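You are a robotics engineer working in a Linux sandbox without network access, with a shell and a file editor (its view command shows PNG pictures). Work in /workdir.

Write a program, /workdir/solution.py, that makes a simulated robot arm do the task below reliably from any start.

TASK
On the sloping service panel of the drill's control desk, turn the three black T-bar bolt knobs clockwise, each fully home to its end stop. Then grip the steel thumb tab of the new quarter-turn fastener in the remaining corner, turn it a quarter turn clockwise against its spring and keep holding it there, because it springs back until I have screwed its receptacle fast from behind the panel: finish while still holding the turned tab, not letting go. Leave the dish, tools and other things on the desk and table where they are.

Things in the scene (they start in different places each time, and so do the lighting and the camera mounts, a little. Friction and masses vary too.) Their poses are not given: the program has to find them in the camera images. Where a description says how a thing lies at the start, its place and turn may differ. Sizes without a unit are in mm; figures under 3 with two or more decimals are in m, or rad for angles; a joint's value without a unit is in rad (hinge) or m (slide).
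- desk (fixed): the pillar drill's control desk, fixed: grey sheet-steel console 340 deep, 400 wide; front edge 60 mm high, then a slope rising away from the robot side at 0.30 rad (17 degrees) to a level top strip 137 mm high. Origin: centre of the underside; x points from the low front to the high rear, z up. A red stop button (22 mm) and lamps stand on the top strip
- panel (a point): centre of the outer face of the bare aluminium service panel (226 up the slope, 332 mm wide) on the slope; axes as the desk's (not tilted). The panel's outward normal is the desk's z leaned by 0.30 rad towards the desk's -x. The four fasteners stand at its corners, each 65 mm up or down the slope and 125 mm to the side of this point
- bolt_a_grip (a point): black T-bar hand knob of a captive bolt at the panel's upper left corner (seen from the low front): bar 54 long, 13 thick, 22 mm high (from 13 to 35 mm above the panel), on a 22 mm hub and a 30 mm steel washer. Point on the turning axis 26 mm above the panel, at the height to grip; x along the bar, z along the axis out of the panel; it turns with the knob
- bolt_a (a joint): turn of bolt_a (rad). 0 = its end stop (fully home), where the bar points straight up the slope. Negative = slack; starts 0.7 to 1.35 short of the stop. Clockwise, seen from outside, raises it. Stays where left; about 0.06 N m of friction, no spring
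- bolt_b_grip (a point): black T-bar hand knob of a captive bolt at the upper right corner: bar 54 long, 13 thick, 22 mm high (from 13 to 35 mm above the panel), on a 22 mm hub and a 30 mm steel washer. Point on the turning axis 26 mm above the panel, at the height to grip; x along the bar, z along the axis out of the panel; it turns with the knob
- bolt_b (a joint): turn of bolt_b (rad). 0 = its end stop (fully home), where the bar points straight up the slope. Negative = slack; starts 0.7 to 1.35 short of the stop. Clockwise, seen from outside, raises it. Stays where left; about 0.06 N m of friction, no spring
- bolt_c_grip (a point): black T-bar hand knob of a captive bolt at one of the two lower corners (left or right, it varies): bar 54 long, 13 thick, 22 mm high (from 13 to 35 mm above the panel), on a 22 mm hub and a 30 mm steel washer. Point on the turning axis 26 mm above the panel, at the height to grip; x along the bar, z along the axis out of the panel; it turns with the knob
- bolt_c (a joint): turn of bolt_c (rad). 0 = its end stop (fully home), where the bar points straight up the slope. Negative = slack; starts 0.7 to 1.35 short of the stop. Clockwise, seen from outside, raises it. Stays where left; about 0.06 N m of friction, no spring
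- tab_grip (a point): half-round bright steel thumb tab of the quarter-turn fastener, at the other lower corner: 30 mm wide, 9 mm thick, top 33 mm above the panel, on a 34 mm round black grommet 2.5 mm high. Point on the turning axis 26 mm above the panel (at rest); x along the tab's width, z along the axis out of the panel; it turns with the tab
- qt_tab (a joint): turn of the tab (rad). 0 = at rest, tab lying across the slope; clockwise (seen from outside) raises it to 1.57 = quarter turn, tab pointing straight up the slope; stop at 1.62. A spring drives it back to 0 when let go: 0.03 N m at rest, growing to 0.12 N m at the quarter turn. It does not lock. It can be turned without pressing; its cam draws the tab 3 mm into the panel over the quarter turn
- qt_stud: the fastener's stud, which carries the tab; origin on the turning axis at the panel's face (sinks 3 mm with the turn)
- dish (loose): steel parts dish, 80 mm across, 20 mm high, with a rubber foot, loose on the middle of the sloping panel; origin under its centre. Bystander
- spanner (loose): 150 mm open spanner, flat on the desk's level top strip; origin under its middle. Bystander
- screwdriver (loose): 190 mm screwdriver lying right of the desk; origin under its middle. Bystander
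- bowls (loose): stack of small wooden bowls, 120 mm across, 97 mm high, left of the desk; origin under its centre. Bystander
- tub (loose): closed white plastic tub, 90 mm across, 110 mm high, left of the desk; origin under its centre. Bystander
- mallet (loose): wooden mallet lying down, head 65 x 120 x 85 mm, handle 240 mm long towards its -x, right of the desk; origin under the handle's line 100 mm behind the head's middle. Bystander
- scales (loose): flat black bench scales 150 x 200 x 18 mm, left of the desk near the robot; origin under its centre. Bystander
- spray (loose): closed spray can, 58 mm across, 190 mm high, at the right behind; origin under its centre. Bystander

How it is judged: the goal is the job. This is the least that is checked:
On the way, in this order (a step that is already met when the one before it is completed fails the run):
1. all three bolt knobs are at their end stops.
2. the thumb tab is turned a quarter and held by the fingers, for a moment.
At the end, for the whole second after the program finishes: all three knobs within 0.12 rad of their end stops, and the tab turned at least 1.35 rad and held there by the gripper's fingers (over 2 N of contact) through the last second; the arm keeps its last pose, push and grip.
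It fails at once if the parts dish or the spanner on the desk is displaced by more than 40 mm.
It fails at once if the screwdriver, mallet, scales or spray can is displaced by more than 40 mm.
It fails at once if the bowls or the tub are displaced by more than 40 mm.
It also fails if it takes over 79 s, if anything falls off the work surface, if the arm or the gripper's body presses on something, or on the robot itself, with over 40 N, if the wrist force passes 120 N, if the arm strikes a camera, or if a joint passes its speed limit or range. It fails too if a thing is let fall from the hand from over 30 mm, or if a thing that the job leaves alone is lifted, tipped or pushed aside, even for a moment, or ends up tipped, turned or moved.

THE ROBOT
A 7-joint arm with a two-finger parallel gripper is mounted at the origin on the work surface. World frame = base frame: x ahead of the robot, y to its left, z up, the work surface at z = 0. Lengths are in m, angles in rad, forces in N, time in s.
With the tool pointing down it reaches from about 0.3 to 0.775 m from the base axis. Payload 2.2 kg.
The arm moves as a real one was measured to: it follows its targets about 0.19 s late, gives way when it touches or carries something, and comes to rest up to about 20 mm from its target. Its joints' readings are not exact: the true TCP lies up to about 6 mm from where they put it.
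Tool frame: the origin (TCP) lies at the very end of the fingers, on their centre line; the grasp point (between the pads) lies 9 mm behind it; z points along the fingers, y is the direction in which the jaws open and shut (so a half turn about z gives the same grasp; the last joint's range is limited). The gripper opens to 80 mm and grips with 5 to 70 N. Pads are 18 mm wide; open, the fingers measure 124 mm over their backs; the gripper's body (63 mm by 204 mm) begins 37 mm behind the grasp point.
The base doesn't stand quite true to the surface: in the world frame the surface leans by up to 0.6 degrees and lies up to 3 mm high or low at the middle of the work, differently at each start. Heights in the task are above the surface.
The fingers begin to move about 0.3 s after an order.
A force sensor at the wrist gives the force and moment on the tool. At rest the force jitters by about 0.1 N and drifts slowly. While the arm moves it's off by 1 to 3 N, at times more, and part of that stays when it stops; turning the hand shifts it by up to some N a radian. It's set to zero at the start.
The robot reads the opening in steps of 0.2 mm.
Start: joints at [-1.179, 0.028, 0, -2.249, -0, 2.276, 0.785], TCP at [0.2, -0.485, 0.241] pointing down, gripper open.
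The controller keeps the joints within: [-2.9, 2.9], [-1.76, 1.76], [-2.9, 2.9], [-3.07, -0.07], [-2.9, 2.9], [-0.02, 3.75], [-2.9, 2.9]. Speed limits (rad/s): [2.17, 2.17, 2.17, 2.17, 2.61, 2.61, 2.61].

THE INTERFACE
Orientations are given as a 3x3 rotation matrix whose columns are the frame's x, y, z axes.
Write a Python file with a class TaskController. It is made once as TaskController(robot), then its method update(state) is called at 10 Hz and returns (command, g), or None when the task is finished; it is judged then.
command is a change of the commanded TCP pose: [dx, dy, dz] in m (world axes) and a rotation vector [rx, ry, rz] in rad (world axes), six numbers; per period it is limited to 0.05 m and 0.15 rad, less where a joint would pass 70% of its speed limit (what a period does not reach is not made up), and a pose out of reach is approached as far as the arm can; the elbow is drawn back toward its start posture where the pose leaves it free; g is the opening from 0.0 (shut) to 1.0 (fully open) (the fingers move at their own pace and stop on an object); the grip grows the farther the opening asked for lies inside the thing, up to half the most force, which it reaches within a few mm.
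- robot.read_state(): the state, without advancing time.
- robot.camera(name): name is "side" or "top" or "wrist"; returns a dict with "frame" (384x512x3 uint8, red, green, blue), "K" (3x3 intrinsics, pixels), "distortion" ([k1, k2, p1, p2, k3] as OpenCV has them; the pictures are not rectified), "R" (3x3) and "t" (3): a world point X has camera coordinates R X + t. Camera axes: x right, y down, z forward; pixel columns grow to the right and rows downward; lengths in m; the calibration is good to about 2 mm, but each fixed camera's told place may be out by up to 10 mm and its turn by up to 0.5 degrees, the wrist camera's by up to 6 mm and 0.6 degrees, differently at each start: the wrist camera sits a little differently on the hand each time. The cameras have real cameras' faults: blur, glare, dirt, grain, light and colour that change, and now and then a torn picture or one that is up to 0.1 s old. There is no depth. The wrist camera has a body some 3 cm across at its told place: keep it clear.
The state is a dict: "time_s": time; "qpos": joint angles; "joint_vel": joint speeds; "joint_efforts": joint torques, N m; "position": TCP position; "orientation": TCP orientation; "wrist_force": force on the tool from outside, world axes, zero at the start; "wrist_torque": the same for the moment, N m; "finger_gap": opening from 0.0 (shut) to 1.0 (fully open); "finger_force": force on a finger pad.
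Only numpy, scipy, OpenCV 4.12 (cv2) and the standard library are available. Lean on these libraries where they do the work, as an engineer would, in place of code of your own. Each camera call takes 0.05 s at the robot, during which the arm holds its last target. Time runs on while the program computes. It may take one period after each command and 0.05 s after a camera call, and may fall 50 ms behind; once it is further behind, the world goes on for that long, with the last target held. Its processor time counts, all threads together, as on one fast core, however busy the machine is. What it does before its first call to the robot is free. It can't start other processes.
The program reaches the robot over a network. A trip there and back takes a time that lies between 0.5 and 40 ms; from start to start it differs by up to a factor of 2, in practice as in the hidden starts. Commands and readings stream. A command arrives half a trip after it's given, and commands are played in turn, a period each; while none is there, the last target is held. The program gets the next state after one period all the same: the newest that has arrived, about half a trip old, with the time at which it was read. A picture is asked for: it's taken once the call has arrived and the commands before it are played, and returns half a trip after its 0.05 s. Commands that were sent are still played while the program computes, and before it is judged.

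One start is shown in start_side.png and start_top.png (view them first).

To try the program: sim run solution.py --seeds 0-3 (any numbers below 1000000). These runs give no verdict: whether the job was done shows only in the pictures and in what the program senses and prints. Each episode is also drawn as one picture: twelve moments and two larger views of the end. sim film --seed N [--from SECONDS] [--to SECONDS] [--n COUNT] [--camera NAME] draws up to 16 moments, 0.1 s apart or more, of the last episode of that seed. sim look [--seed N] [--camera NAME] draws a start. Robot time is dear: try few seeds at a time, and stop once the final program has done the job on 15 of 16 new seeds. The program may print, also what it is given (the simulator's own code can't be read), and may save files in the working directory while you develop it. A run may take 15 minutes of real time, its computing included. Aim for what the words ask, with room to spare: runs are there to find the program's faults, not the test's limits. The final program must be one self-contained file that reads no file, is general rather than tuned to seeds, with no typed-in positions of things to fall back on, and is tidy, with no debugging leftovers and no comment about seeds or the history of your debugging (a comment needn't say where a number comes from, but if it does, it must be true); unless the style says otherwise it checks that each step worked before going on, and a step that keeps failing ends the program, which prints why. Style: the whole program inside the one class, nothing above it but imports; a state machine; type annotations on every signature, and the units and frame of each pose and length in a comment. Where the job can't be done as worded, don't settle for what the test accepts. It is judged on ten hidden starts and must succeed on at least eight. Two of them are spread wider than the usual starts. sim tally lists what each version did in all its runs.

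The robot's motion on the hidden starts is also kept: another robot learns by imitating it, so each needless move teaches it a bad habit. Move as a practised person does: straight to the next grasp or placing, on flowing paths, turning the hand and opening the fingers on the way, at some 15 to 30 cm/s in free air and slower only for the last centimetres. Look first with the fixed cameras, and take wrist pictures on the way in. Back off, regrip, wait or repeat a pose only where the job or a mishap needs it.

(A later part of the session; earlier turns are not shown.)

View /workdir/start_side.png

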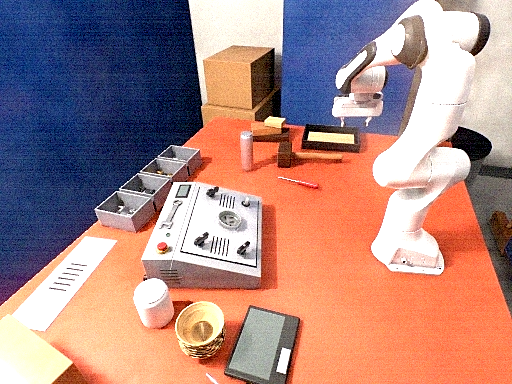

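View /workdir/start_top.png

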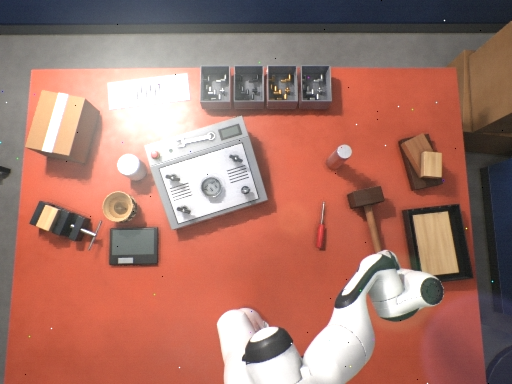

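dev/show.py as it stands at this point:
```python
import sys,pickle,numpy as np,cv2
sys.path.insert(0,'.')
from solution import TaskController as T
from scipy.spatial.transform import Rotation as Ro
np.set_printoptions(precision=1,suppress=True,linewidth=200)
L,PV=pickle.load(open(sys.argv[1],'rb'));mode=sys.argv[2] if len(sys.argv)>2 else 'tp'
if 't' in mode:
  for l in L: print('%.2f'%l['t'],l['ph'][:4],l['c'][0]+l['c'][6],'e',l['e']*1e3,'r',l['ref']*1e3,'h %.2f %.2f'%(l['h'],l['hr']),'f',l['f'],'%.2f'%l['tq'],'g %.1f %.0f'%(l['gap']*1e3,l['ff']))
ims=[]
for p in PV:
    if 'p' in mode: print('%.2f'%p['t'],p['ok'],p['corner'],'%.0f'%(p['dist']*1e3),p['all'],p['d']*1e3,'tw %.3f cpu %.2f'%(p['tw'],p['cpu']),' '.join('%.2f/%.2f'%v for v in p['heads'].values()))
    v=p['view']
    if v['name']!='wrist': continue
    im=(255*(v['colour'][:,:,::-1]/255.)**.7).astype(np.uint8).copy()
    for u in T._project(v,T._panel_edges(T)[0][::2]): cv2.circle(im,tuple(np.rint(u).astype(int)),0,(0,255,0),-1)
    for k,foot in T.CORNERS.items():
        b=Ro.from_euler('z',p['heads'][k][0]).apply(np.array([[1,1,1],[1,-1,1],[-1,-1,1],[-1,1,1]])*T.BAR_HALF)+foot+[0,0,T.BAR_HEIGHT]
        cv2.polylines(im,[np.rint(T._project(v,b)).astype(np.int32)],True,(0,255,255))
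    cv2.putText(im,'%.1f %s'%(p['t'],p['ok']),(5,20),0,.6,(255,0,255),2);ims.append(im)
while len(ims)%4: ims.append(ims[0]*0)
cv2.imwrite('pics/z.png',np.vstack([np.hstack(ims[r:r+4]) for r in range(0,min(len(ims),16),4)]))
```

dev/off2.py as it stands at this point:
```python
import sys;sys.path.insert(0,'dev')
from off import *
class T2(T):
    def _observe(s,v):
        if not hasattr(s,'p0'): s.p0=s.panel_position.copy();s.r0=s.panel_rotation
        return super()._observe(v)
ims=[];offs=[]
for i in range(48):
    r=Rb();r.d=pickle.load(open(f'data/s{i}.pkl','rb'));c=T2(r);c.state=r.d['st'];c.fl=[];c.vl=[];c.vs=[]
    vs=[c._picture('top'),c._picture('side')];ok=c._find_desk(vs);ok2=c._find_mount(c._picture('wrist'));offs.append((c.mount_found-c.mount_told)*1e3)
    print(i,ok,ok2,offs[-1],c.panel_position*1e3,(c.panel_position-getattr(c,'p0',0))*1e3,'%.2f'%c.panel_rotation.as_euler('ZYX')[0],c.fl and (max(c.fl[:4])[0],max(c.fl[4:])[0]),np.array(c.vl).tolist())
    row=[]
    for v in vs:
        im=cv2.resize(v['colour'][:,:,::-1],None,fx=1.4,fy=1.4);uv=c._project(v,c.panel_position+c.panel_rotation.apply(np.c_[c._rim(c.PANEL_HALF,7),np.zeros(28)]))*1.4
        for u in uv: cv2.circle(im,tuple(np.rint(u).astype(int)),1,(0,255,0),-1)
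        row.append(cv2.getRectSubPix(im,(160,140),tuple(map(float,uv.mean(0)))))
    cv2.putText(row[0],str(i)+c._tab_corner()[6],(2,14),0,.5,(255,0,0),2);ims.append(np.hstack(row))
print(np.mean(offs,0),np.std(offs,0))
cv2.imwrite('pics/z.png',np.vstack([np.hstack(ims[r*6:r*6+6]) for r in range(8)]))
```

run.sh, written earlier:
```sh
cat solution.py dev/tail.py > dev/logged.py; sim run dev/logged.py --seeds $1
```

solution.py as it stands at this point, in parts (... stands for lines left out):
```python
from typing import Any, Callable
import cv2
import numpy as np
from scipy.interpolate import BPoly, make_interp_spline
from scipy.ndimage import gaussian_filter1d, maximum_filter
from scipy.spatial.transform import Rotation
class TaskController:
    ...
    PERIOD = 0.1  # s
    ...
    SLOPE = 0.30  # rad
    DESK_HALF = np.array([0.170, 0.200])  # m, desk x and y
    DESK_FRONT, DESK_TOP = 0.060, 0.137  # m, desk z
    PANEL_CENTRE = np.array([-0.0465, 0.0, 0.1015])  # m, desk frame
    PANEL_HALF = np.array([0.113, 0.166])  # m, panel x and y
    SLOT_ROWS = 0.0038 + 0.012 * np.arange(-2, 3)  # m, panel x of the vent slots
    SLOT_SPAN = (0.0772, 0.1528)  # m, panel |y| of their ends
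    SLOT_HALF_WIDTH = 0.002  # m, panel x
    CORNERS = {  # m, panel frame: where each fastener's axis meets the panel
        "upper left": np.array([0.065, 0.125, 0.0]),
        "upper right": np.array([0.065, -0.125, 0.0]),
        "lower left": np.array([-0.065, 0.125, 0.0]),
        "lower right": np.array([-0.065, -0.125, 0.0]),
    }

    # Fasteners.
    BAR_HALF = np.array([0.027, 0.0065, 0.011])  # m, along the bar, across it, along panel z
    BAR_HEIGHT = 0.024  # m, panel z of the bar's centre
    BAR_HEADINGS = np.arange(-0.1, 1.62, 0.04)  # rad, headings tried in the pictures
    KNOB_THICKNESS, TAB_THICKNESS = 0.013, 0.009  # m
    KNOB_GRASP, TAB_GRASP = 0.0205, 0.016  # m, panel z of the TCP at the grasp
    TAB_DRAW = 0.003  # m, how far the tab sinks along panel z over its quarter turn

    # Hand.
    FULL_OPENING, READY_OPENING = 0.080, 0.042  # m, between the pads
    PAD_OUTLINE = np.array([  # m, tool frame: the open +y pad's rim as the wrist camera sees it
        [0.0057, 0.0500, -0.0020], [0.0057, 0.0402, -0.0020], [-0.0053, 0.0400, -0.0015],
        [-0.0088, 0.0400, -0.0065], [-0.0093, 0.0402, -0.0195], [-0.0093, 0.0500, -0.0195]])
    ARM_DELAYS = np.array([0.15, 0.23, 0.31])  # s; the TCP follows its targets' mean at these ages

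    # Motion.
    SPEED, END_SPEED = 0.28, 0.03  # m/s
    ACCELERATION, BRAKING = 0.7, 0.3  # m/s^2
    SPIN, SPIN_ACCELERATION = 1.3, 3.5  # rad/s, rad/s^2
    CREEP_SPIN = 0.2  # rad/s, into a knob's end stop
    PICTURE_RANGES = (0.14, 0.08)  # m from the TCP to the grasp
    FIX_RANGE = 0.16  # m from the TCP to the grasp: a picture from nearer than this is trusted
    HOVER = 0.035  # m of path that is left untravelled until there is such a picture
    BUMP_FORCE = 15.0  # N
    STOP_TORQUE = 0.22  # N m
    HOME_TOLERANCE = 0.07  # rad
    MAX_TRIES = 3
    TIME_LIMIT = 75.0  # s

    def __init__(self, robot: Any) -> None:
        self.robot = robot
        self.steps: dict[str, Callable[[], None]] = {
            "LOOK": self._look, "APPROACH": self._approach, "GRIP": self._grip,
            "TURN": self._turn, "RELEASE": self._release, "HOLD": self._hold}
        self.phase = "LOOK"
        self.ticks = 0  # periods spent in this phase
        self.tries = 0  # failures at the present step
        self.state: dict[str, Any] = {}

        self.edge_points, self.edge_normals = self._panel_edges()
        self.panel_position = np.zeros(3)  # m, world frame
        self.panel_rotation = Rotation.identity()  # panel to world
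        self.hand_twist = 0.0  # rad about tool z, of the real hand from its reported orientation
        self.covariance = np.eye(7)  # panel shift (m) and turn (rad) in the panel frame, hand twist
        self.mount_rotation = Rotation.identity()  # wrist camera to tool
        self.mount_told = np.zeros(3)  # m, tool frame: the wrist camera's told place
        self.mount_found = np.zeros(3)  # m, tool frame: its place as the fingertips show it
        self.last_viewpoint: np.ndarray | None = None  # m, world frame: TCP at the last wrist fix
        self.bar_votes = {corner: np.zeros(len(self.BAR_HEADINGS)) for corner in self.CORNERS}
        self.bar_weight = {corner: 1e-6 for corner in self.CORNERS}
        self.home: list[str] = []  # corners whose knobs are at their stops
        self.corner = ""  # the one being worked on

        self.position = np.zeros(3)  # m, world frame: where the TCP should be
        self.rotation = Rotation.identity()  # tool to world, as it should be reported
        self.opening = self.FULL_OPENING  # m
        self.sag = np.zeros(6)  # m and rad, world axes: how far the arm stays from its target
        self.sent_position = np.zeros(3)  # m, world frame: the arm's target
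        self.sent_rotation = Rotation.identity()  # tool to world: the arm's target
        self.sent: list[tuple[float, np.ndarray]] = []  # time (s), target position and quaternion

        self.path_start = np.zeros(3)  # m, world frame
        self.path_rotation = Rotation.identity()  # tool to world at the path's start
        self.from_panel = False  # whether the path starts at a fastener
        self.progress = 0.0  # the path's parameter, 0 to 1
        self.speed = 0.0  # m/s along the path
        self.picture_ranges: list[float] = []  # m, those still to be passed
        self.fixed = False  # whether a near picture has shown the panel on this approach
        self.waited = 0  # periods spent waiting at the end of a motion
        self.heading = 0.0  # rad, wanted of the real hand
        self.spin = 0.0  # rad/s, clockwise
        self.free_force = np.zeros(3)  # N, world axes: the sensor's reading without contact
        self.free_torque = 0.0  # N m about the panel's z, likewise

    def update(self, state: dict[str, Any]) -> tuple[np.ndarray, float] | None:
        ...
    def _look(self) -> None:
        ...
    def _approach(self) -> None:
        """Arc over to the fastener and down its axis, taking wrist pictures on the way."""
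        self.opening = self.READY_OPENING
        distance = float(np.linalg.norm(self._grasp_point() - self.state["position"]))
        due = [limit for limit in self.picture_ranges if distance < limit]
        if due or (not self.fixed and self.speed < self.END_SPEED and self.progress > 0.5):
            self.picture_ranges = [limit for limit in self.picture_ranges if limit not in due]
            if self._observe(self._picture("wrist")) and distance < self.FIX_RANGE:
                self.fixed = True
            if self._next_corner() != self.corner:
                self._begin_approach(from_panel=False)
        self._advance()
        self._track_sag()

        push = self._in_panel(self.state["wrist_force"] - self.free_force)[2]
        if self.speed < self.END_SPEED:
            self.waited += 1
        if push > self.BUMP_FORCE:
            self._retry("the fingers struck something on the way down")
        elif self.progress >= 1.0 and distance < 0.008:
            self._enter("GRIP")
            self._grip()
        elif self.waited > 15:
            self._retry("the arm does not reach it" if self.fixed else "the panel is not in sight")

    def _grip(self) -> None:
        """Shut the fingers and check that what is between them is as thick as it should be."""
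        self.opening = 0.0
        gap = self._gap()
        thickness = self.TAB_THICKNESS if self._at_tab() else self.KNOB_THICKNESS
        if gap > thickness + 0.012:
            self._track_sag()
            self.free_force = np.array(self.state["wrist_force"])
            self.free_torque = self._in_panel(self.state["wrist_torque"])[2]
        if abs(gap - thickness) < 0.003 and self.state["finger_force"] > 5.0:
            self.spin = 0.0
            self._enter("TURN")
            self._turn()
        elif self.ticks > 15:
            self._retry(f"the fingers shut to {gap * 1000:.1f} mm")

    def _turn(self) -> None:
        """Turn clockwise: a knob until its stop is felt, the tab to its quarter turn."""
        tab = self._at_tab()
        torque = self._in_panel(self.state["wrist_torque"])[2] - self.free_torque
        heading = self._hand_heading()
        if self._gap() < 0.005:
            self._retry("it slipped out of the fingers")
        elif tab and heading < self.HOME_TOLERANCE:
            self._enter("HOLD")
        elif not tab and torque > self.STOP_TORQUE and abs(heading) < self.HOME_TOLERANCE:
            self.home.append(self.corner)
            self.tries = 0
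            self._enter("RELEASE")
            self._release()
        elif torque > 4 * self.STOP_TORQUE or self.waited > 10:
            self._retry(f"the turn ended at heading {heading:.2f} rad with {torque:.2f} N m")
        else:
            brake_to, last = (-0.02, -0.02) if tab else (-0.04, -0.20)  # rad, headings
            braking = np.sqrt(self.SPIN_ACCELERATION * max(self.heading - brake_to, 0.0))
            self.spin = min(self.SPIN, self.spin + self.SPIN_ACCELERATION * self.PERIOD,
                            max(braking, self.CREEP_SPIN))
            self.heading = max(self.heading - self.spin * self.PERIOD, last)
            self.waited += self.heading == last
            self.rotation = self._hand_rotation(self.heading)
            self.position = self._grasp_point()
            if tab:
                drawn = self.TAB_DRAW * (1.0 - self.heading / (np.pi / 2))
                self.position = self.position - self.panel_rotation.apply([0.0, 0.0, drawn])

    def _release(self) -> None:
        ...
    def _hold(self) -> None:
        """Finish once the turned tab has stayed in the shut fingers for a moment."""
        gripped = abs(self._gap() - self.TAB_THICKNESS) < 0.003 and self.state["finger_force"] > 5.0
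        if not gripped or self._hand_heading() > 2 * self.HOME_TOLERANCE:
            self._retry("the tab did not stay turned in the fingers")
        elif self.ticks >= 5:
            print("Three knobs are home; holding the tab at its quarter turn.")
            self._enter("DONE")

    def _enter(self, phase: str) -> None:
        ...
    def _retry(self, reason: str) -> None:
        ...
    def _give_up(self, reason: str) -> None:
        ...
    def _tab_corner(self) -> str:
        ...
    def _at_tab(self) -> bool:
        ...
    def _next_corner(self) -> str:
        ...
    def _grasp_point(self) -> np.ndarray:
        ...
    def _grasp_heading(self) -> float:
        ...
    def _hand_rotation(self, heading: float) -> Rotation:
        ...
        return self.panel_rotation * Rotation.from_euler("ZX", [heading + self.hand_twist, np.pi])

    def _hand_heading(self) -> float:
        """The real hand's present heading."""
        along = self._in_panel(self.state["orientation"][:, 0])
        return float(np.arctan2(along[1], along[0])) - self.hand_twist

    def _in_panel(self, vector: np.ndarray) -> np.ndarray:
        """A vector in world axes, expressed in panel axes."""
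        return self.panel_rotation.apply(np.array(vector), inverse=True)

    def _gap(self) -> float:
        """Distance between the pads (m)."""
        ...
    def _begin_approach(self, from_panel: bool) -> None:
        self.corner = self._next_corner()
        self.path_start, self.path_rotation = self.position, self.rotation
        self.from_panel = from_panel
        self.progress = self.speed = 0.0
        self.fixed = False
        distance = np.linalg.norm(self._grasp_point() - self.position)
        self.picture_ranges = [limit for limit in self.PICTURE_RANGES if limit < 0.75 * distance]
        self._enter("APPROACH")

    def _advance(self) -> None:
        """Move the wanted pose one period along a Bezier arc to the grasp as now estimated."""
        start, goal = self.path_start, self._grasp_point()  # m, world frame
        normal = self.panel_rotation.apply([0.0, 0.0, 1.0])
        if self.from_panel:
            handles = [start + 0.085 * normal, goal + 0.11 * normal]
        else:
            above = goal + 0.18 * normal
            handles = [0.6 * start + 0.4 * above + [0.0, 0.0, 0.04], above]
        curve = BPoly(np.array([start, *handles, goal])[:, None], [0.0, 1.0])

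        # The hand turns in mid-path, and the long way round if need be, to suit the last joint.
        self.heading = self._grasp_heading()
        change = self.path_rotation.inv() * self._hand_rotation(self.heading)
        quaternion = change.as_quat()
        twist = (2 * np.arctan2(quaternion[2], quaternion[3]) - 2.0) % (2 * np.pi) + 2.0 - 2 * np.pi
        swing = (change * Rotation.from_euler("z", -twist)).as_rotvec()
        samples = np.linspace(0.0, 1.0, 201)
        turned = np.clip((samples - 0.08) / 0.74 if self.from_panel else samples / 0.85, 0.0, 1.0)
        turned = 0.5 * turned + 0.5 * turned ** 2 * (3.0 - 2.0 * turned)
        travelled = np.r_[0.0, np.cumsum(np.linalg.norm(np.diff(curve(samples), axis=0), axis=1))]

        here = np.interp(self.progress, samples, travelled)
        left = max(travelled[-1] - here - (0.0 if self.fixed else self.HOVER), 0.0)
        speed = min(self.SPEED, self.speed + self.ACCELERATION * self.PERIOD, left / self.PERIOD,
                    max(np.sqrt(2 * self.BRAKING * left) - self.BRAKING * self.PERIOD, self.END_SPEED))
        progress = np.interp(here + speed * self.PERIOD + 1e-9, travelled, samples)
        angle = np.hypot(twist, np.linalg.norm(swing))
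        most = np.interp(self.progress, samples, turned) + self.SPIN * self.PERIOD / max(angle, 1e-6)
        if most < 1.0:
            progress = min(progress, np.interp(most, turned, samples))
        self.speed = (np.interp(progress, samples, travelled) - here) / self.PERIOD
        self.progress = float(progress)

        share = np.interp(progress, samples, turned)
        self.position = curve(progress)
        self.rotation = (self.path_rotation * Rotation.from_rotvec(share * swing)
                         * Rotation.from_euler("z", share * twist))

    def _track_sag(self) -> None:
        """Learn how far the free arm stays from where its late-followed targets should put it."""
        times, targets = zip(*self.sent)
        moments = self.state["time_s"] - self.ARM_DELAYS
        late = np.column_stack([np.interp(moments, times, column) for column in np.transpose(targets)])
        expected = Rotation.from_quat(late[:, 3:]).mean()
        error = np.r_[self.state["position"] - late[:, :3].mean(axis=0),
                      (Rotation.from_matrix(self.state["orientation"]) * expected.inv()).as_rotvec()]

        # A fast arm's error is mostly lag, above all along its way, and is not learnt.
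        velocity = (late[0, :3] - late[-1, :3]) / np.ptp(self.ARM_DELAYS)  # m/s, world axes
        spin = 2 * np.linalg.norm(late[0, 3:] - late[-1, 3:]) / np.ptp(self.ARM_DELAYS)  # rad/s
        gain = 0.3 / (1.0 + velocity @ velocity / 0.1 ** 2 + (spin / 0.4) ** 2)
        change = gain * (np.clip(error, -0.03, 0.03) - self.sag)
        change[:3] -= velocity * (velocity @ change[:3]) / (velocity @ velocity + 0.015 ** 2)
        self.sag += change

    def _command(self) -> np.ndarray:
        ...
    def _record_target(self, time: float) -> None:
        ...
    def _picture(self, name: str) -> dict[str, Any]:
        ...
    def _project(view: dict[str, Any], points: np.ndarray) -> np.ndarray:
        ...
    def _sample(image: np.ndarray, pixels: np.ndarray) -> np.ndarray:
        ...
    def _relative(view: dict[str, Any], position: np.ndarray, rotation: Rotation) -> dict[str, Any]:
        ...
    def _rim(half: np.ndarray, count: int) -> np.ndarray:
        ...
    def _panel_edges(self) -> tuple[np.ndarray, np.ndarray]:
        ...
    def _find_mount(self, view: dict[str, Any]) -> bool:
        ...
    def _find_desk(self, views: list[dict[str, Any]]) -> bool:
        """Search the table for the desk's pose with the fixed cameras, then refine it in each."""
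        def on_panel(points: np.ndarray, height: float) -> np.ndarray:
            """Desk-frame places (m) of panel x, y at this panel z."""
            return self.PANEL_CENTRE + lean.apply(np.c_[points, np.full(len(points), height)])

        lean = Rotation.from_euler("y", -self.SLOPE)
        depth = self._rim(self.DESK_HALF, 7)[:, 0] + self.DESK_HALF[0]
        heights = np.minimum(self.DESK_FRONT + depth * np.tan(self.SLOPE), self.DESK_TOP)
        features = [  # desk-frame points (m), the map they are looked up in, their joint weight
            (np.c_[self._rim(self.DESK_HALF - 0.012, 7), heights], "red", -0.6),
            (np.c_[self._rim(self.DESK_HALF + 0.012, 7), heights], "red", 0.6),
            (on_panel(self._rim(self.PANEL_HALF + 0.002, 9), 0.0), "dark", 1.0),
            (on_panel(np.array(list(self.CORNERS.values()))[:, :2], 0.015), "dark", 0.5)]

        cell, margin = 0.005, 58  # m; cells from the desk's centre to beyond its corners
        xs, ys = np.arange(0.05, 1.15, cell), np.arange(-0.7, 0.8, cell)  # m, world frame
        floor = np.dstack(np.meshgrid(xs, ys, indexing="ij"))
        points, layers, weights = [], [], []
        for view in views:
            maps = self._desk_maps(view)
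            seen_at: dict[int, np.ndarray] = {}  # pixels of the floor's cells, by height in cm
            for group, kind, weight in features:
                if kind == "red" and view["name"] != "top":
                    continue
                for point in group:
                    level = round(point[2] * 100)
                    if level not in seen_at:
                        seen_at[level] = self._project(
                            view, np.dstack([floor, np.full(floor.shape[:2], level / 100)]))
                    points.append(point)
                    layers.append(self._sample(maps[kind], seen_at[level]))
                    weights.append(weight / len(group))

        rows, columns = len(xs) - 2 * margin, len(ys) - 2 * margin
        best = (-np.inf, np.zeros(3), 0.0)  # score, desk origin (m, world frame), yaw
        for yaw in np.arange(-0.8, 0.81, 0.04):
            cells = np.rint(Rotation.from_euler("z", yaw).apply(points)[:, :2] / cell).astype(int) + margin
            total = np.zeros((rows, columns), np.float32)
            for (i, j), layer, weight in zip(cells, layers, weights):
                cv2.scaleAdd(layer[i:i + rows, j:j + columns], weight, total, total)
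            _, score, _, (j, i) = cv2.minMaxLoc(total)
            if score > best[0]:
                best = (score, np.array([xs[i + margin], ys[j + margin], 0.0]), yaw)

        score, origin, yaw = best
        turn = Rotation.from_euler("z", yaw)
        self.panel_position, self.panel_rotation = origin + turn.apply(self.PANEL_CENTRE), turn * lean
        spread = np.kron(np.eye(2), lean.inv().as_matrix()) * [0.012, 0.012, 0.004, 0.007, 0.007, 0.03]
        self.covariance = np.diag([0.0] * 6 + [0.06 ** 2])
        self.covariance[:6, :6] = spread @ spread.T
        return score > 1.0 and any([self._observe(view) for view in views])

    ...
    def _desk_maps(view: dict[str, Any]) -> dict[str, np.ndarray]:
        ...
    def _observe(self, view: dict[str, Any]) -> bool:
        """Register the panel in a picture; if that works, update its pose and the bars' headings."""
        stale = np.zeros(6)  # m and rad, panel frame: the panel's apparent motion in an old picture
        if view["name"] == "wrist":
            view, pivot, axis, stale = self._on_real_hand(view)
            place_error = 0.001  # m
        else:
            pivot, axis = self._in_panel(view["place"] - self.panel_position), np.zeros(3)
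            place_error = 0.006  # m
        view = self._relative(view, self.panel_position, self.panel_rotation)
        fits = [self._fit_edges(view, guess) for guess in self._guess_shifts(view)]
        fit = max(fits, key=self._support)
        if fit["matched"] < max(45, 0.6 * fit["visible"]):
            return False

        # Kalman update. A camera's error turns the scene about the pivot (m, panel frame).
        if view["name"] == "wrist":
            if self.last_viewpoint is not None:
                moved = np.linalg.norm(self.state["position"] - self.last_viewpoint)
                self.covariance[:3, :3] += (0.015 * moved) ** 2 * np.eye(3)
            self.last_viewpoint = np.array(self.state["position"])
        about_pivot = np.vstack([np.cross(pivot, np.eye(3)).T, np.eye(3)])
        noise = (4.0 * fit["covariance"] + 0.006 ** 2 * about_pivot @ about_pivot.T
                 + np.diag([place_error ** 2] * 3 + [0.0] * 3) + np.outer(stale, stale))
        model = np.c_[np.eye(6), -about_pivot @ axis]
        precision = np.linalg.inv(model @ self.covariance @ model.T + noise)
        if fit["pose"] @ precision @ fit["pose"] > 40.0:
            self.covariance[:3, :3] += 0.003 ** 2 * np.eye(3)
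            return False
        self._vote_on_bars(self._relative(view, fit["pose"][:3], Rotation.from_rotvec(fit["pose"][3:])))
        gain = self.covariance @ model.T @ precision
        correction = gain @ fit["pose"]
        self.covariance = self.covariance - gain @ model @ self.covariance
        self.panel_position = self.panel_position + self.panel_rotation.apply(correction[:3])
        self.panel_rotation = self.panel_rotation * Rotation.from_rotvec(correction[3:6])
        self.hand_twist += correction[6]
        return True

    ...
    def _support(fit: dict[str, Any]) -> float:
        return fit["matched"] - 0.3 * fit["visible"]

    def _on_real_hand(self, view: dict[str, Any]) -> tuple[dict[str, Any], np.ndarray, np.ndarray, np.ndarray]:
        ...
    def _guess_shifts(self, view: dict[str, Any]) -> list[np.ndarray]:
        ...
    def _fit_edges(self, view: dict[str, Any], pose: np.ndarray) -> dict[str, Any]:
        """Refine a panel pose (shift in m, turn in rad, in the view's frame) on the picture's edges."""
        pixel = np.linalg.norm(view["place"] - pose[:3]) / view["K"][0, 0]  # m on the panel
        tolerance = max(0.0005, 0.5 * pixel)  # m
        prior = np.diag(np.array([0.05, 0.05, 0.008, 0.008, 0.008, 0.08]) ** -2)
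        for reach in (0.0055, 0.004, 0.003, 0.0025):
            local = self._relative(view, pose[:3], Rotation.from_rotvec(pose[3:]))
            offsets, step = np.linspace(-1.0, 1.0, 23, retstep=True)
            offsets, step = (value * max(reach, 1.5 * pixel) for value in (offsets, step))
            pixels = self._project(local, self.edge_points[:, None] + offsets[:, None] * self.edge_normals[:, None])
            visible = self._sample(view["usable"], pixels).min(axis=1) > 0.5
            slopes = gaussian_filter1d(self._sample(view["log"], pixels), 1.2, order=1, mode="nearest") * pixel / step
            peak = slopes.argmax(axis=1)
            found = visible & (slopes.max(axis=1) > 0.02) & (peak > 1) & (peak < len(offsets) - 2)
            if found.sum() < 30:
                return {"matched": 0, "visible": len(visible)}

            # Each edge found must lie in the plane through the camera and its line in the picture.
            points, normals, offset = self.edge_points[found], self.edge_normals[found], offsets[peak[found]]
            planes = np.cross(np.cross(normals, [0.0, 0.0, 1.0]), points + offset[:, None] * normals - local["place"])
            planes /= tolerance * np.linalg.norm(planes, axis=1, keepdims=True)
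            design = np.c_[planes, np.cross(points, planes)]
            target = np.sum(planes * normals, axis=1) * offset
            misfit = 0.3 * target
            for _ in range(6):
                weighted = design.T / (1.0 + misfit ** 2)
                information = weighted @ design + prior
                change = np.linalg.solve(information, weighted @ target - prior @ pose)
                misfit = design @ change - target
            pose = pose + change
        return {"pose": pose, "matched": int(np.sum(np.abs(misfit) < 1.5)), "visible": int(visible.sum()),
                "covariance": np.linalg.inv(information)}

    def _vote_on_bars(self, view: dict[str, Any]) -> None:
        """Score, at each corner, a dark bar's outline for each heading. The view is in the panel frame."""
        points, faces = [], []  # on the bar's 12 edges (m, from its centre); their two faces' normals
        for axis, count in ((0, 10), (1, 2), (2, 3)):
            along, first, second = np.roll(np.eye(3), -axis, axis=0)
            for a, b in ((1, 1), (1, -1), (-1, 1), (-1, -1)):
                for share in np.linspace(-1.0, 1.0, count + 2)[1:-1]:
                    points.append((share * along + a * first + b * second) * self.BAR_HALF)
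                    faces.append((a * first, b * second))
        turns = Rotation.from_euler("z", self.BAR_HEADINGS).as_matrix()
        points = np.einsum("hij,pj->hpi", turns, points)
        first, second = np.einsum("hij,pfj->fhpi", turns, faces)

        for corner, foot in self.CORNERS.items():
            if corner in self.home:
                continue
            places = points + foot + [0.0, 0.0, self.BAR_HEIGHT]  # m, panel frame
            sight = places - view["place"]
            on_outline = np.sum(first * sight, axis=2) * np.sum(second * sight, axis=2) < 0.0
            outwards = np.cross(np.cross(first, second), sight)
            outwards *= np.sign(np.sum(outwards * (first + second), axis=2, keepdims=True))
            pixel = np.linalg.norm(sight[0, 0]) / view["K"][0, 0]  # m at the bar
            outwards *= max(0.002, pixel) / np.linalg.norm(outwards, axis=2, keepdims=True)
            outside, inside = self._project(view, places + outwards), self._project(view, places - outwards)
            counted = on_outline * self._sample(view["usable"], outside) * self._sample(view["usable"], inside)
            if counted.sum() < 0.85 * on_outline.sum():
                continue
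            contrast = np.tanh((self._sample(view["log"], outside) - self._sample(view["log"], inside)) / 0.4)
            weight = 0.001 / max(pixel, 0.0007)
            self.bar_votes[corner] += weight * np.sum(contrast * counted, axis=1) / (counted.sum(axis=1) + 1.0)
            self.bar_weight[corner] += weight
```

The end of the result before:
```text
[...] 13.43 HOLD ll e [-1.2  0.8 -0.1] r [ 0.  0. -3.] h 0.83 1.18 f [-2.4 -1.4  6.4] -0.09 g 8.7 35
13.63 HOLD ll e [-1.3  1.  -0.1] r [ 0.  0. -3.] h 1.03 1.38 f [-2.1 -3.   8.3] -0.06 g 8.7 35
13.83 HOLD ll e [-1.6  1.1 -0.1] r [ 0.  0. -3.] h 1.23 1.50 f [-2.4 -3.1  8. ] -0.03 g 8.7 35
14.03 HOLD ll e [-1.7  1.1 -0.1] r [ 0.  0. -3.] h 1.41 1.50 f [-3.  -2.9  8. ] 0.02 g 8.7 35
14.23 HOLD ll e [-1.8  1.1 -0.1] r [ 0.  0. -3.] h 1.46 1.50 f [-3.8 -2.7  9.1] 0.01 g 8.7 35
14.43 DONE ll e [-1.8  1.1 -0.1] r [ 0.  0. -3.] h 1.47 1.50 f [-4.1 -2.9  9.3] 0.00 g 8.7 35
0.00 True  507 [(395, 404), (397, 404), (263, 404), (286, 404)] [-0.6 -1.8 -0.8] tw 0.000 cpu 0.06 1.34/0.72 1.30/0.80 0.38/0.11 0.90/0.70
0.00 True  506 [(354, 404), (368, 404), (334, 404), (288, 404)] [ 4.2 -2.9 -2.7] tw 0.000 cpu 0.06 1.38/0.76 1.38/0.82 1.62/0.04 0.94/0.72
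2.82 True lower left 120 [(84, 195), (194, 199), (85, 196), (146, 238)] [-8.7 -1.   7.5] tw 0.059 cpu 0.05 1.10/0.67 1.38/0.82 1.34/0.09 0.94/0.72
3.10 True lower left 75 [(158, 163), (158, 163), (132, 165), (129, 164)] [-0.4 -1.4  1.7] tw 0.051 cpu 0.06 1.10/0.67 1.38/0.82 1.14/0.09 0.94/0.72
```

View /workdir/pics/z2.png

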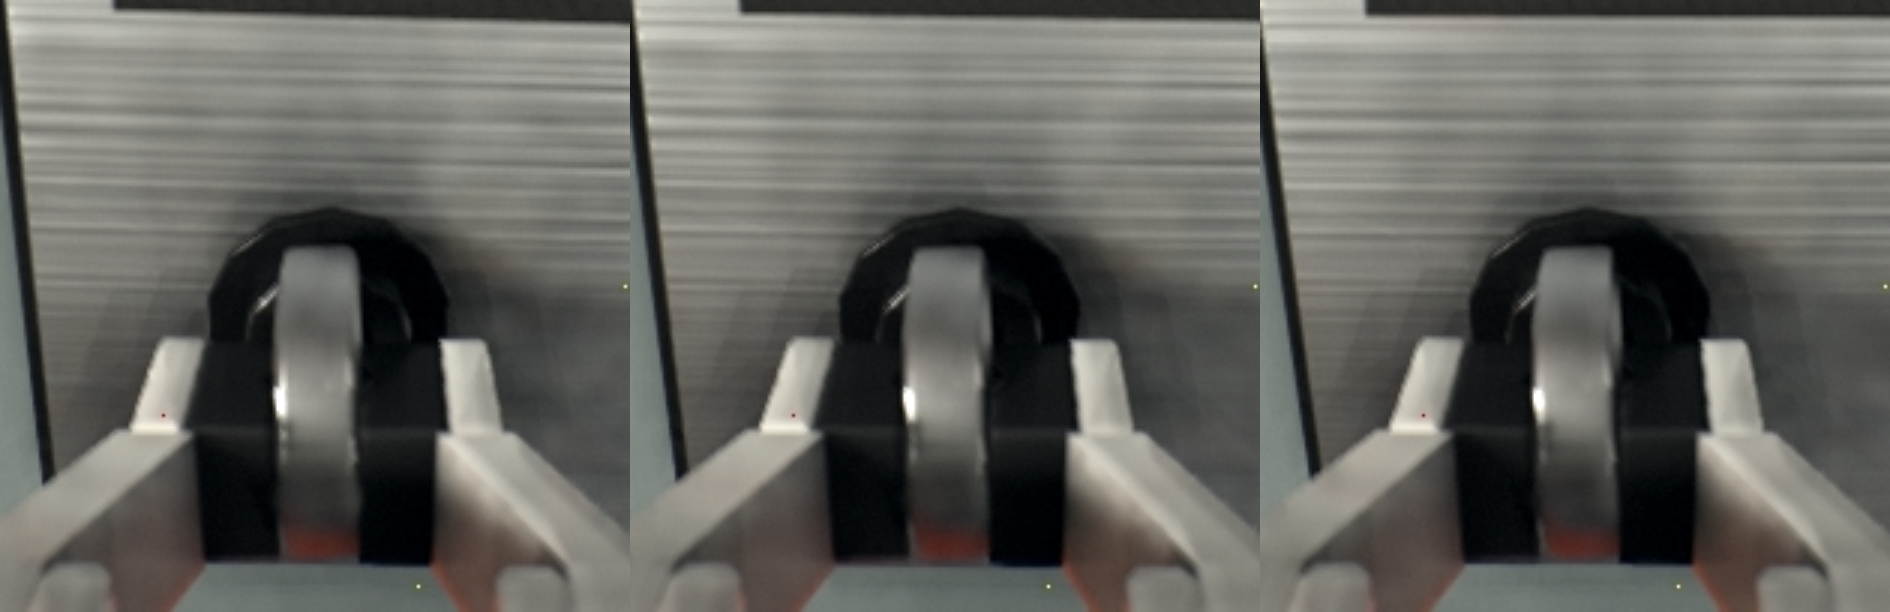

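```bash
cd /workdir; cat solution.py dev/tail.py > dev/probe.py; cat >> dev/probe.py <<'E'
_B2=TaskController
class TaskController(_B2):
    def _at_tab(s): return True
    def _next_corner(s): return s._tab_corner()
    def _grip(s):
        s.opening=.0095
        if s.ticks<5: s._track_sag();s.free_force = np.array(s.state["wrist_force"]);s.free_torque = s._in_panel(s.state["wrist_torque"])[2]
        if s.ticks>9: s._enter('TURN')
    def _hold(s):
        if s.ticks==8: s.opening=0
        if s.ticks>16: s.heading-=.02;s.rotation=s._hand_rotation(s.heading)
        if s.ticks>30: s._enter('DONE')
E
sim run dev/probe.py --seeds 2 | tee out.txt; python3 dev/show.py $(grep -o '/workdir/data/r[0-9]*.pkl' out.txt) t| grep -v APPR | awk 'NR%2'
```

```text
seed 2: ran (11.44 s, 0.41 s of it while the program computed)
  peaks (forces smoothed over 0.04 s; joint_speed as a share of its limit): {'wrist_N': 10.26, 'joint_speed': 0.64}
  printed:
    /workdir/data/r8558837994.pkl
seed 2 drawn, picture: /workdir/pics/film_55_2.png
1 run
4.21 GRIP ll e [-0.6 -4.7  3.9] r [0. 0. 0.] h 1.57 1.57 f [0. 0. 0.] 0.00 g 41.9 0
4.41 GRIP ll e [-0.  -1.1  1.2] r [0. 0. 0.] h 1.57 1.57 f [0. 0. 0.] 0.00 g 41.9 0
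4.61 GRIP ll e [0.1 1.  1.1] r [0. 0. 0.] h 1.57 1.57 f [0. 0. 0.] 0.00 g 38.6 0
4.81 GRIP ll e [0.4 0.6 0.7] r [0. 0. 0.] h 1.57 1.57 f [-0.1  0.6 -0.7] 0.00 g 19.9 0
5.01 GRIP ll e [-1.4  0.7 -0.2] r [0. 0. 0.] h 1.57 1.57 f [-3.9 -0.4  1.7] -0.02 g 9.7 2
5.21 TURN ll e [-1.5  0.8 -0.4] r [0. 0. 0.] h 1.58 1.57 f [-3.7 -0.5  2.1] -0.02 g 9.5 2
5.41 TURN ll e [-1.5  0.8 -0.6] r [ 0.  -0.  -0.2] h 1.58 1.47 f [-4.2 -0.2  2.6] -0.03 g 9.5 2
5.61 TURN ll e [-1.5  0.8 -0.8] r [-0.   0.  -0.6] h 1.54 1.23 f [-4.5 -0.1  2.8] 0.03 g 9.5 2
5.81 TURN ll e [-1.6  0.8 -1.2] r [ 0.   0.  -1.1] h 1.38 0.97 f [-4.8 -1.2  4.7] 0.09 g 9.5 4
6.01 TURN ll e [-1.3  0.7 -1.2] r [-0.  -0.  -1.6] h 1.14 0.71 f [-5.5 -2.4  7.6] 0.18 g 9.7 9
6.21 TURN ll e [-1.   0.7 -1.2] r [ 0.   0.  -2.1] h 0.89 0.45 f [-5.3 -1.9  8. ] 0.29 g 9.7 15
6.41 TURN ll e [-0.8  0.5 -1.2] r [ 0.   0.  -2.6] h 0.63 0.21 f [-4.8 -2.5  7.3] 0.40 g 9.9 20
6.61 TURN ll e [-0.6  0.2 -1.2] r [-0.  -0.  -2.9] h 0.39 0.05 f [-3.9 -2.7  4. ] 0.48 g 9.9 24
6.81 TURN ll e [-0.4  0.  -1.1] r [-0. -0. -3.] h 0.19 -0.02 f [-1.2 -0.5  2.8] 0.56 g 10.1 26
7.01 HOLD ll e [-0.4 -0.1 -1.1] r [-0. -0. -3.] h 0.07 -0.02 f [-2.3 -1.3  2.5] 0.57 g 10.1 27
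7.21 HOLD ll e [-0.4 -0.2 -1.1] r [-0. -0. -3.] h 0.03 -0.02 f [-2.8 -1.   2.6] 0.63 g 10.1 30
7.41 HOLD ll e [-0.4 -0.2 -1.1] r [-0. -0. -3.] h 0.03 -0.02 f [-3.1 -1.   2.6] 0.63 g 10.1 29
7.61 HOLD ll e [-0.4 -0.1 -1.1] r [-0. -0. -3.] h 0.02 -0.02 f [-2.7 -0.9  2.7] 0.59 g 10.1 28
7.81 HOLD ll e [-0.4 -0.1 -1.1] r [-0. -0. -3.] h 0.02 -0.02 f [-3.  -1.3  2.3] 0.63 g 10.1 29
8.01 HOLD ll e [-0.4 -0.1 -1.1] r [-0. -0. -3.] h 0.02 -0.02 f [-2.8 -1.2  2.4] 0.59 g 10.1 28
8.21 HOLD ll e [-0.4 -0.1 -1.1] r [-0. -0. -3.] h 0.01 -0.02 f [-2.9 -1.5  2.5] 0.64 g 9.7 36
8.41 HOLD ll e [-0.4 -0.1 -1.1] r [-0. -0. -3.] h 0.01 -0.02 f [-2.5 -1.5  2.4] 0.63 g 9.7 36
8.61 HOLD ll e [-0.4 -0.1 -1.1] r [-0. -0. -3.] h 0.01 -0.02 f [-2.6 -1.8  2.1] 0.65 g 9.7 36
8.81 HOLD ll e [-0.4 -0.1 -1.1] r [-0. -0. -3.] h 0.01 -0.06 f [-2.2 -2.1  2.1] 0.62 g 9.7 36
9.01 HOLD ll e [-0.4 -0.1 -1.1] r [-0. -0. -3.] h -0.00 -0.10 f [-3.1 -1.2  2.5] 0.66 g 9.7 37
9.21 HOLD ll e [-0.4 -0.2 -1.1] r [-0. -0. -3.] h -0.03 -0.14 f [-2.7 -1.1  1.6] 0.67 g 9.7 37
9.41 HOLD ll e [-0.4 -0.2 -1.1] r [-0. -0. -3.] h -0.07 -0.18 f [-2.6 -0.9  2.3] 0.68 g 9.9 37
9.61 HOLD ll e [-0.4 -0.2 -1.1] r [-0. -0. -3.] h -0.11 -0.22 f [-2.5 -1.6  1.9] 0.71 g 9.9 37
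9.81 HOLD ll e [-0.4 -0.2 -1.1] r [-0. -0. -3.] h -0.15 -0.26 f [-2.5 -1.7  1.6] 0.73 g 9.9 37
10.01 HOLD ll e [-0.4 -0.3 -1.1] r [-0. -0. -3.] h -0.18 -0.30 f [-2.7 -1.4  2.7] 0.85 g 10.1 39
```

```bash
cd /workdir; python3 - <<'E'
s=open('solution.py').read()
def rep(a,b):
    global s
    assert s.count(a)==1,a
    s=s.replace(a,b)
rep("(0.14, 0.08)","(0.15, 0.09)")
rep("HOVER = 0.035","HOVER = 0.028")
rep('''    FIX_RANGE = 0.16  # m from the TCP to the grasp: a picture from nearer than this is trusted
''','')
rep("until there is such a picture","until a wrist picture shows the panel")
rep('''    STOP_TORQUE = 0.22  # N m
    HOME_TOLERANCE = 0.07  # rad
''','''    STOP_TORQUE, JAM_TORQUE = 0.28, 1.5  # N m
    HOME_TOLERANCE = 0.10  # rad
''')
rep('''    PAD_OUTLINE =''','''    PAD_WIDTH = 0.018  # m
    HAND_TWIST = 0.055  # rad about tool z, of the real hand from its reported orientation
    PAD_OUTLINE =''')
rep("self.hand_twist = 0.0  # rad about tool z, of the real hand from its reported orientation","self.hand_twist = self.HAND_TWIST  # rad, refined by the wrist pictures")
rep("[0.06 ** 2]","[0.03 ** 2]")
rep('''        self.fixed = False  # whether a near picture has shown the panel on this approach
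''','''        self.cleared = False  # whether the hand may go on below its hover
''')
rep('''        due = [limit for limit in self.picture_ranges if distance < limit]
        if due or (not self.fixed and self.speed < self.END_SPEED and self.progress > 0.5):
            self.picture_ranges = [limit for limit in self.picture_ranges if limit not in due]
            if self._observe(self._picture("wrist")) and distance < self.FIX_RANGE:
                self.fixed = True
            if self._next_corner() != self.corner:
''','''        due = [limit for limit in self.picture_ranges if distance < limit]
        if due or (self.waited and not self.cleared):
            self.picture_ranges = [limit for limit in self.picture_ranges if limit not in due]
            if self._observe(self._picture("wrist")):
                self.cleared = True
            elif not self.cleared and self.waited >= self.MAX_TRIES:
                print(f"No clear picture of the {self.corner} fastener; going by the earlier ones.")
                self.cleared = True
            if self._next_corner() != self.corner:
''')
rep('''        if self.speed < self.END_SPEED:
            self.waited += 1
''','''        self.waited = self.waited + 1 if self.speed < 0.001 else 0
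''')
rep("distance < 0.008:","distance < 0.014:")
rep('''self._retry("the arm does not reach it" if self.fixed else "the panel is not in sight")''','''self._retry("the arm does not reach it")''')
rep("        self.fixed = False\n","        self.cleared = False\n")
rep("0.0 if self.fixed else","0.0 if self.cleared else")
rep("start + 0.085 * normal","start + 0.10 * normal")
rep('''        thickness = self.TAB_THICKNESS if self._at_tab() else self.KNOB_THICKNESS
        if gap > thickness + 0.012:''','''        thickness = self._thickness()
        if gap > thickness + 0.012:''')
a=s.index("        heading = self._hand_heading()\n        if self._gap() < 0.005");b=s.index("            braking = np.sqrt")
s=s[:a]+'''        heading = self._held_heading()
        if not self._holding():
            self._retry("it slipped in the fingers")
        elif tab and heading < 0.05:
            self._enter("HOLD")
        elif not tab and torque > self.STOP_TORQUE and abs(heading) < self.HOME_TOLERANCE:
            self.rotation = self._hand_rotation(self._hand_heading() - 0.03)
            self.home.append(self.corner)
            self.tries = 0
            self._enter("RELEASE")
            self._release()
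        elif torque > self.JAM_TORQUE or self.waited > 10:
            self._retry(f"the turn ended at heading {heading:.2f} rad with {torque:.2f} N m")
        else:
            brake_to, last = (-0.05, -0.35) if tab else (-0.04, -0.25)  # rad, headings
'''+s[b:]
rep('''        gripped = abs(self._gap() - self.TAB_THICKNESS) < 0.003 and self.state["finger_force"] > 5.0
        if not gripped or self._hand_heading() > 2 * self.HOME_TOLERANCE:''','''        if not self._holding() or self._held_heading() > self.HOME_TOLERANCE:''')
rep('''    def _in_panel(''','''    def _held_heading(self) -> float:
        """The gripped fastener's heading: it trails the hand as far as it prises the pads apart."""
        return self._hand_heading() + max(self._gap() - self._thickness(), 0.0) / self.PAD_WIDTH

    def _holding(self) -> bool:
        return self.state["finger_force"] > 5.0 and -0.003 < self._gap() - self._thickness() < 0.006

    def _thickness(self) -> float:
        """Thickness (m) of the fastener being worked on."""
        return self.TAB_THICKNESS if self._at_tab() else self.KNOB_THICKNESS

    def _in_panel(''')
rep('''if abs(gap - thickness) < 0.003 and self.state["finger_force"] > 5.0:''','''if self._holding() and gap < thickness + 0.002:''')
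rep("(np.clip(error, -0.03, 0.03) - self.sag)","(error - self.sag)")
rep("        self.sag += change\n","        self.sag = np.clip(self.sag + change, -self.SAG_LIMIT, self.SAG_LIMIT)\n")
rep('''
    # Motion.''','''    SAG_LIMIT = np.array([0.04] * 3 + [0.3] * 3)  # m and rad, world axes

    # Motion.''')
# registration
rep('''        if fit["matched"] < max(45, 0.6 * fit["visible"]):
            return False
''','''        if fit["on_slots"] < 30 or fit["matched"] < max(60, 0.65 * fit["visible"]):
            return False
''')
rep('''        precision = np.linalg.inv(model @ self.covariance @ model.T + noise)
        if fit["pose"] @ precision @ fit["pose"] > 40.0:
            self.covariance[:3, :3] += 0.003 ** 2 * np.eye(3)
            return False
''','''        if fit["pose"] @ np.linalg.solve(model @ self.covariance @ model.T + noise, fit["pose"]) > 30.0:
            if fit["matched"] < max(100, 0.85 * fit["visible"]):
                return False
            self.covariance[:6, :6] += np.outer(fit["pose"], fit["pose"])  # The estimate was at fault.
''')
rep("gain = self.covariance @ model.T @ precision","gain = self.covariance @ model.T @ np.linalg.inv(model @ self.covariance @ model.T + noise)")
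rep('fit["matched"] - 0.3 * fit["visible"]','fit["matched"] - 0.5 * fit["visible"]')
rep('''        prior = np.diag(np.array([0.05, 0.05, 0.008, 0.008, 0.008, 0.08]) ** -2)
''','''        # The seventh unknown (m) is how far glare or blur has pushed every edge to its bright side.
        prior = np.diag(np.array([0.05, 0.05, 0.008, 0.008, 0.008, 0.08, 0.0003]) ** -2)
''')
rep('''return {"matched": 0, "visible": len(visible)}''','''return {"matched": 0, "on_slots": 0, "visible": len(visible)}''')
rep('''            design = np.c_[planes, np.cross(points, planes)]
            target = np.sum(planes * normals, axis=1) * offset
''','''            design = np.c_[planes, np.cross(points, planes), np.sum(planes * normals, axis=1)]
            target = design[:, 6] * offset
''')
rep("prior @ pose)","prior @ np.r_[pose, 0.0])")
rep('''            pose = pose + change
        return {"pose": pose, "matched": int(np.sum(np.abs(misfit) < 1.5)), "visible": int(visible.sum()),
                "covariance": np.linalg.inv(information)}
''','''            pose = pose + change[:6]
        matched = np.abs(misfit) < 1.5
        on_slots = np.all(np.abs(points[:, :2]) < self.PANEL_HALF - 0.001, axis=1)
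        return {"pose": pose, "covariance": np.linalg.inv(information)[:6, :6], "visible": int(visible.sum()),
                "matched": int(matched.sum()), "on_slots": int(np.sum(matched & on_slots))}
''')
rep("max(0.002, pixel) /","max(0.0014, pixel) /")
rep("np.arange(-0.1, 1.62, 0.04)","np.arange(-0.1, 1.52, 0.04)")
open('solution.py','w').write(s)
E
python3 dev/off2.py | cut -c1-140 | awk '{print}' | sed -n '2p;10p;12p;18,20p;31p;46p;$p'
cat > dev/sum.py <<'E'
import sys,pickle,re,numpy as np
np.set_printoptions(precision=1,suppress=True,linewidth=220)
txt=open('out.txt').read()
for blk in re.split(r'(?m)^(?=seed \d+:)',txt)[1:]:
    print(' | '.join(x.strip() for x in blk.split('\n') if x.strip() and 'drawn' not in x and 'printed' not in x).replace('peaks (forces smoothed over 0.04 s; joint_speed as a share of its limit):',''))
    m=re.search(r'/workdir/data/r\d+.pkl',blk)
    if not m: continue
    L,PV=pickle.load(open(m.group(),'rb'))
    q=np.array([l['q'] for l in L]);t=np.array([l['t'] for l in L]);print('   panel',L[-1]['pp']*1e3,'qmin',q.min(0),'qmax',q.max(0),'v',abs(np.diff(q,axis=0)/np.diff(t)[:,None]).max(0),'tw %.3f'%PV[-1]['tw'])
    print('   pics',' '.join('%s%d/%d:%.0f'%('' if p['ok'] else 'X',p['fit']['matched'],p['fit']['visible'],np.linalg.norm(p['d'])*1e3) for p in PV))
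    for i in range(1,len(L)):
        if L[i]['ph']=='TURN' and L[i-1]['ph']=='GRIP':
            j=i
            while L[j]['ph']=='TURN': j+=1
            k=j
            while k<len(L)-1 and L[k]['ph'] in('RELEASE','HOLD'): k+=1
            k-=L[k]['ph']=='APPROACH'
            print('   ',L[i]['c'],'pre',L[i-2]['e']*1e3,'grip',L[i]['e']*1e3,'end',L[j-1]['e']*1e3,'h0 %.2f hstop %.3f hend %.3f'%(L[i]['h'],L[j]['h'],L[k]['h']),'tq %.2f %.2f'%(max(l['tq'] for l in L[i:j]),L[k]['tq']),'gap %.1f'%(L[k]['gap']*1e3),'F %.0f'%max(np.linalg.norm(l['f']) for l in L[i:j]))
E
sh dev/run.sh 1-4 > out.txt; python3 dev/sum.py
```

```text
1 True True [2.2 4.3 0.5] [522.5 -59.2  99.5] [  8.7 -23.6  -2. ] 0.12 (255, 340) [[0.74, 0.11]]
9 True True [-0.5 -2.4  1.3] [621.9   1.8  97.9] [ 3.4  3.6 -3.6] 0.04 (198, 384) [[0.18, 0.75]]
11 True True [ 4.3 -1.3 -2.2] [ 484.9 -108.8  101. ] [10.8 -6.2 -0.5] -0.15 (89, 378) [[0.63, -0.03]]
17 True True [ 2.4 -0.5  4. ] [605.9  69.7 101.4] [ 1.  -1.4 -0.1] -0.24 (185, 376) [[0.57, -0.02]]
18 True True [2.4 1.3 3.2] [500.5 -29.  101.4] [-3.   1.  -0.1] 0.00 (400, 210) [[0.64, 0.15]]
19 True True [1.3 3.5 0. ] [597.5  74.1 100.1] [-1.   2.2 -1.4] -0.05 (404, 148) [[0.73, 0.16]]
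30 True True [ 3.2 -0.3 -2.1] [568.  -63.7  99.1] [-1.4  0.5 -2.4] 0.22 (395, 135) [[0.09, 0.52]]
45 True True [ 2.1  0.8 -1.6] [561.8  36.  101.1] [-1.7  6.  -0.4] 0.03 (119, 353) [[0.53, 0.01]]
[-0.2  0.6  0.2] [2.7 2.2 2.7]
seed 1: ran (23.92 s, 0.47 s of it while the program computed) |  {'wrist_N': 17.94, 'joint_speed': 0.71} | Three knobs are home; holding the tab at its quarter turn. | /workdir/data/r8714831344.pkl
   panel [522.2 -53.6 106.1] qmin [-1.2 -0.4 -2.5 -2.8 -0.5  2.3 -1.1] qmax [ 2.1  0.4  0.2 -2.2  0.4  3.2  0.8] v [1.3 0.6 1.4 0.5 1.5 0.5 1.8] tw 0.050
   pics X255/404:0 340/404:25 171/171:6 145/152:2 143/151:2 150/151:1 178/184:2 155/156:1 136/138:0
    upper right pre [ 0.6 -0.4  2. ] grip [0.4 0.1 1.8] end [-0.1  1.5  1.9] h0 0.82 hstop -0.024 hend -0.044 tq 0.11 0.63 gap 12.9 F 13
    upper left pre [ 0.1 -1.8  1.3] grip [ 0.5 -1.1  1.2] end [-1.6  1.7  1.4] h0 1.42 hstop -0.012 hend -0.033 tq 0.12 0.61 gap 12.7 F 12
    lower left pre [0.5 0.5 1.4] grip [0.1 1.  1.3] end [-0.2  2.1  1.3] h0 1.06 hstop -0.014 hend -0.023 tq 0.10 0.40 gap 12.7 F 8
    lower right pre [0.1 3.1 2.7] grip [-0.6  2.9  1.8] end [2.6 0.5 2. ] h0 1.57 hstop 0.045 hend -0.040 tq 0.55 0.59 gap 8.9 F 18
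seed 2: ran (22.15 s, 0.18 s of it while the program computed) |  {'wrist_N': 10.49, 'joint_speed': 0.67} | Three knobs are home; holding the tab at its quarter turn. | /workdir/data/r8708817573.pkl
   panel [ 484.8 -100.7  105.1] qmin [-1.2 -0.3 -0.6 -2.8 -0.8  2.3 -1.1] qmax [ 0.7  0.3  0.1 -2.2  0.9  3.1  1.5] v [0.6 0.6 0.5 0.5 1.6 0.7 1.3] tw 0.048
   pics 397/404:2 368/404:3 167/171:12 177/177:2 158/162:1 155/163:2 147/157:0 183/193:0
    lower right pre [0.2 0.5 1. ] grip [0.2 0.2 1.1] end [-0.6  1.7  1.1] h0 0.86 hstop -0.025 hend -0.037 tq 0.10 0.70 gap 12.9 F 5
    upper right pre [ 0.2 -0.9 -1.6] grip [ 0.6 -0.7 -1.4] end [-1.1  1.4 -1.3] h0 1.37 hstop -0.005 hend -0.018 tq 0.13 0.60 gap 12.7 F 10
    upper left pre [ 0.8 -0.9  1.4] grip [-0.3 -0.2  1.1] end [-1.4  1.5  1.3] h0 1.30 hstop -0.012 hend -0.031 tq 0.10 0.62 gap 12.9 F 7
    lower left pre [ 1.6 -0.8  1.3] grip [-0.9 -0.2  0.7] end [-2.3  1.9  0.6] h0 1.57 hstop 0.009 hend -0.048 tq 0.69 0.68 gap 9.1 F 9
seed 3: ran (22.48 s, 0.33 s of it while the program computed) |  {'wrist_N': 14.93, 'joint_speed': 0.49} | Three knobs are home; holding the tab at its quarter turn. | /workdir/data/r8712690313.pkl
   panel [613.    6.1 104.7] qmin [-1.2 -0.2 -0.2 -2.5 -0.2  2.3 -1. ] qmax [ 0.5  0.6  0.2 -1.9  0.4  3.1  0.8] v [0.4 0.5 0.3 0.4 0.5 0.5 1.3] tw 0.051
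   pics 401/404:2 363/404:3 140/146:3 162/162:1 152/159:1 152/165:2 165/169:1 187/190:1
    lower right pre [ 0.5 -0.6  2.1] grip [ 0.8 -0.1  1.9] end [0.1 1.3 2. ] h0 1.02 hstop -0.029 hend -0.047 tq 0.26 0.69 gap 12.9 F 13
    upper right pre [1.4 0.8 0.5] grip [ 1.5 -0.1  0.6] end [1.2 0.8 0.8] h0 1.18 hstop -0.022 hend -0.030 tq 0.24 0.50 gap 12.9 F 14
    upper left pre [ 0.  -2.   1.7] grip [-0.1 -0.4  1.5] end [-0.9  1.8  1.6] h0 0.91 hstop -0.019 hend -0.035 tq 0.11 0.61 gap 12.9 F 13
    lower left pre [0.3 0.3 2.1] grip [ 0.8 -0.   1.9] end [-1.1  2.4  1.9] h0 1.57 hstop 0.035 hend -0.031 tq 0.60 0.59 gap 8.9 F 13
seed 4: ran (22.42 s, 0.28 s of it while the program computed) |  {'wrist_N': 15.82, 'joint_speed': 0.71} | Three knobs are home; holding the tab at its quarter turn. | /workdir/data/r8712695204.pkl | 4 run
   panel [609.  -14.5 107.9] qmin [-1.2 -0.1 -0.2 -2.5 -0.1  2.3 -1.6] qmax [ 0.4  0.5  0.3 -1.9  0.6  3.   0.8] v [0.6 0.6 0.3 0.6 0.4 0.4 1.8] tw 0.054
   pics 397/404:3 348/404:6 172/172:7 150/151:3 153/167:1 163/167:1 168/173:1 139/153:1 123/129:0
    upper right pre [ 0.1 -1.1  2.6] grip [-0.2 -1.3  2. ] end [-2.1  1.9  2.2] h0 1.23 hstop -0.024 hend -0.043 tq 0.15 0.66 gap 12.9 F 16
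    upper left pre [ 0.2 -2.1  1.7] grip [-0.4  0.2  1.4] end [-0.9  2.   1.7] h0 0.75 hstop -0.020 hend -0.039 tq 0.12 0.62 gap 12.9 F 14
    lower left pre [-1.4 -1.5  1.7] grip [-1.  -0.2  1.9] end [-1.9  2.3  2. ] h0 0.90 hstop -0.024 hend -0.033 tq 0.26 0.51 gap 12.7 F 9
    lower right pre [0.5 3.8 3. ] grip [0.5 2.9 2.2] end [2.5 1.2 2.1] h0 1.57 hstop 0.027 hend -0.036 tq 0.58 0.65 gap 8.9 F 6
```

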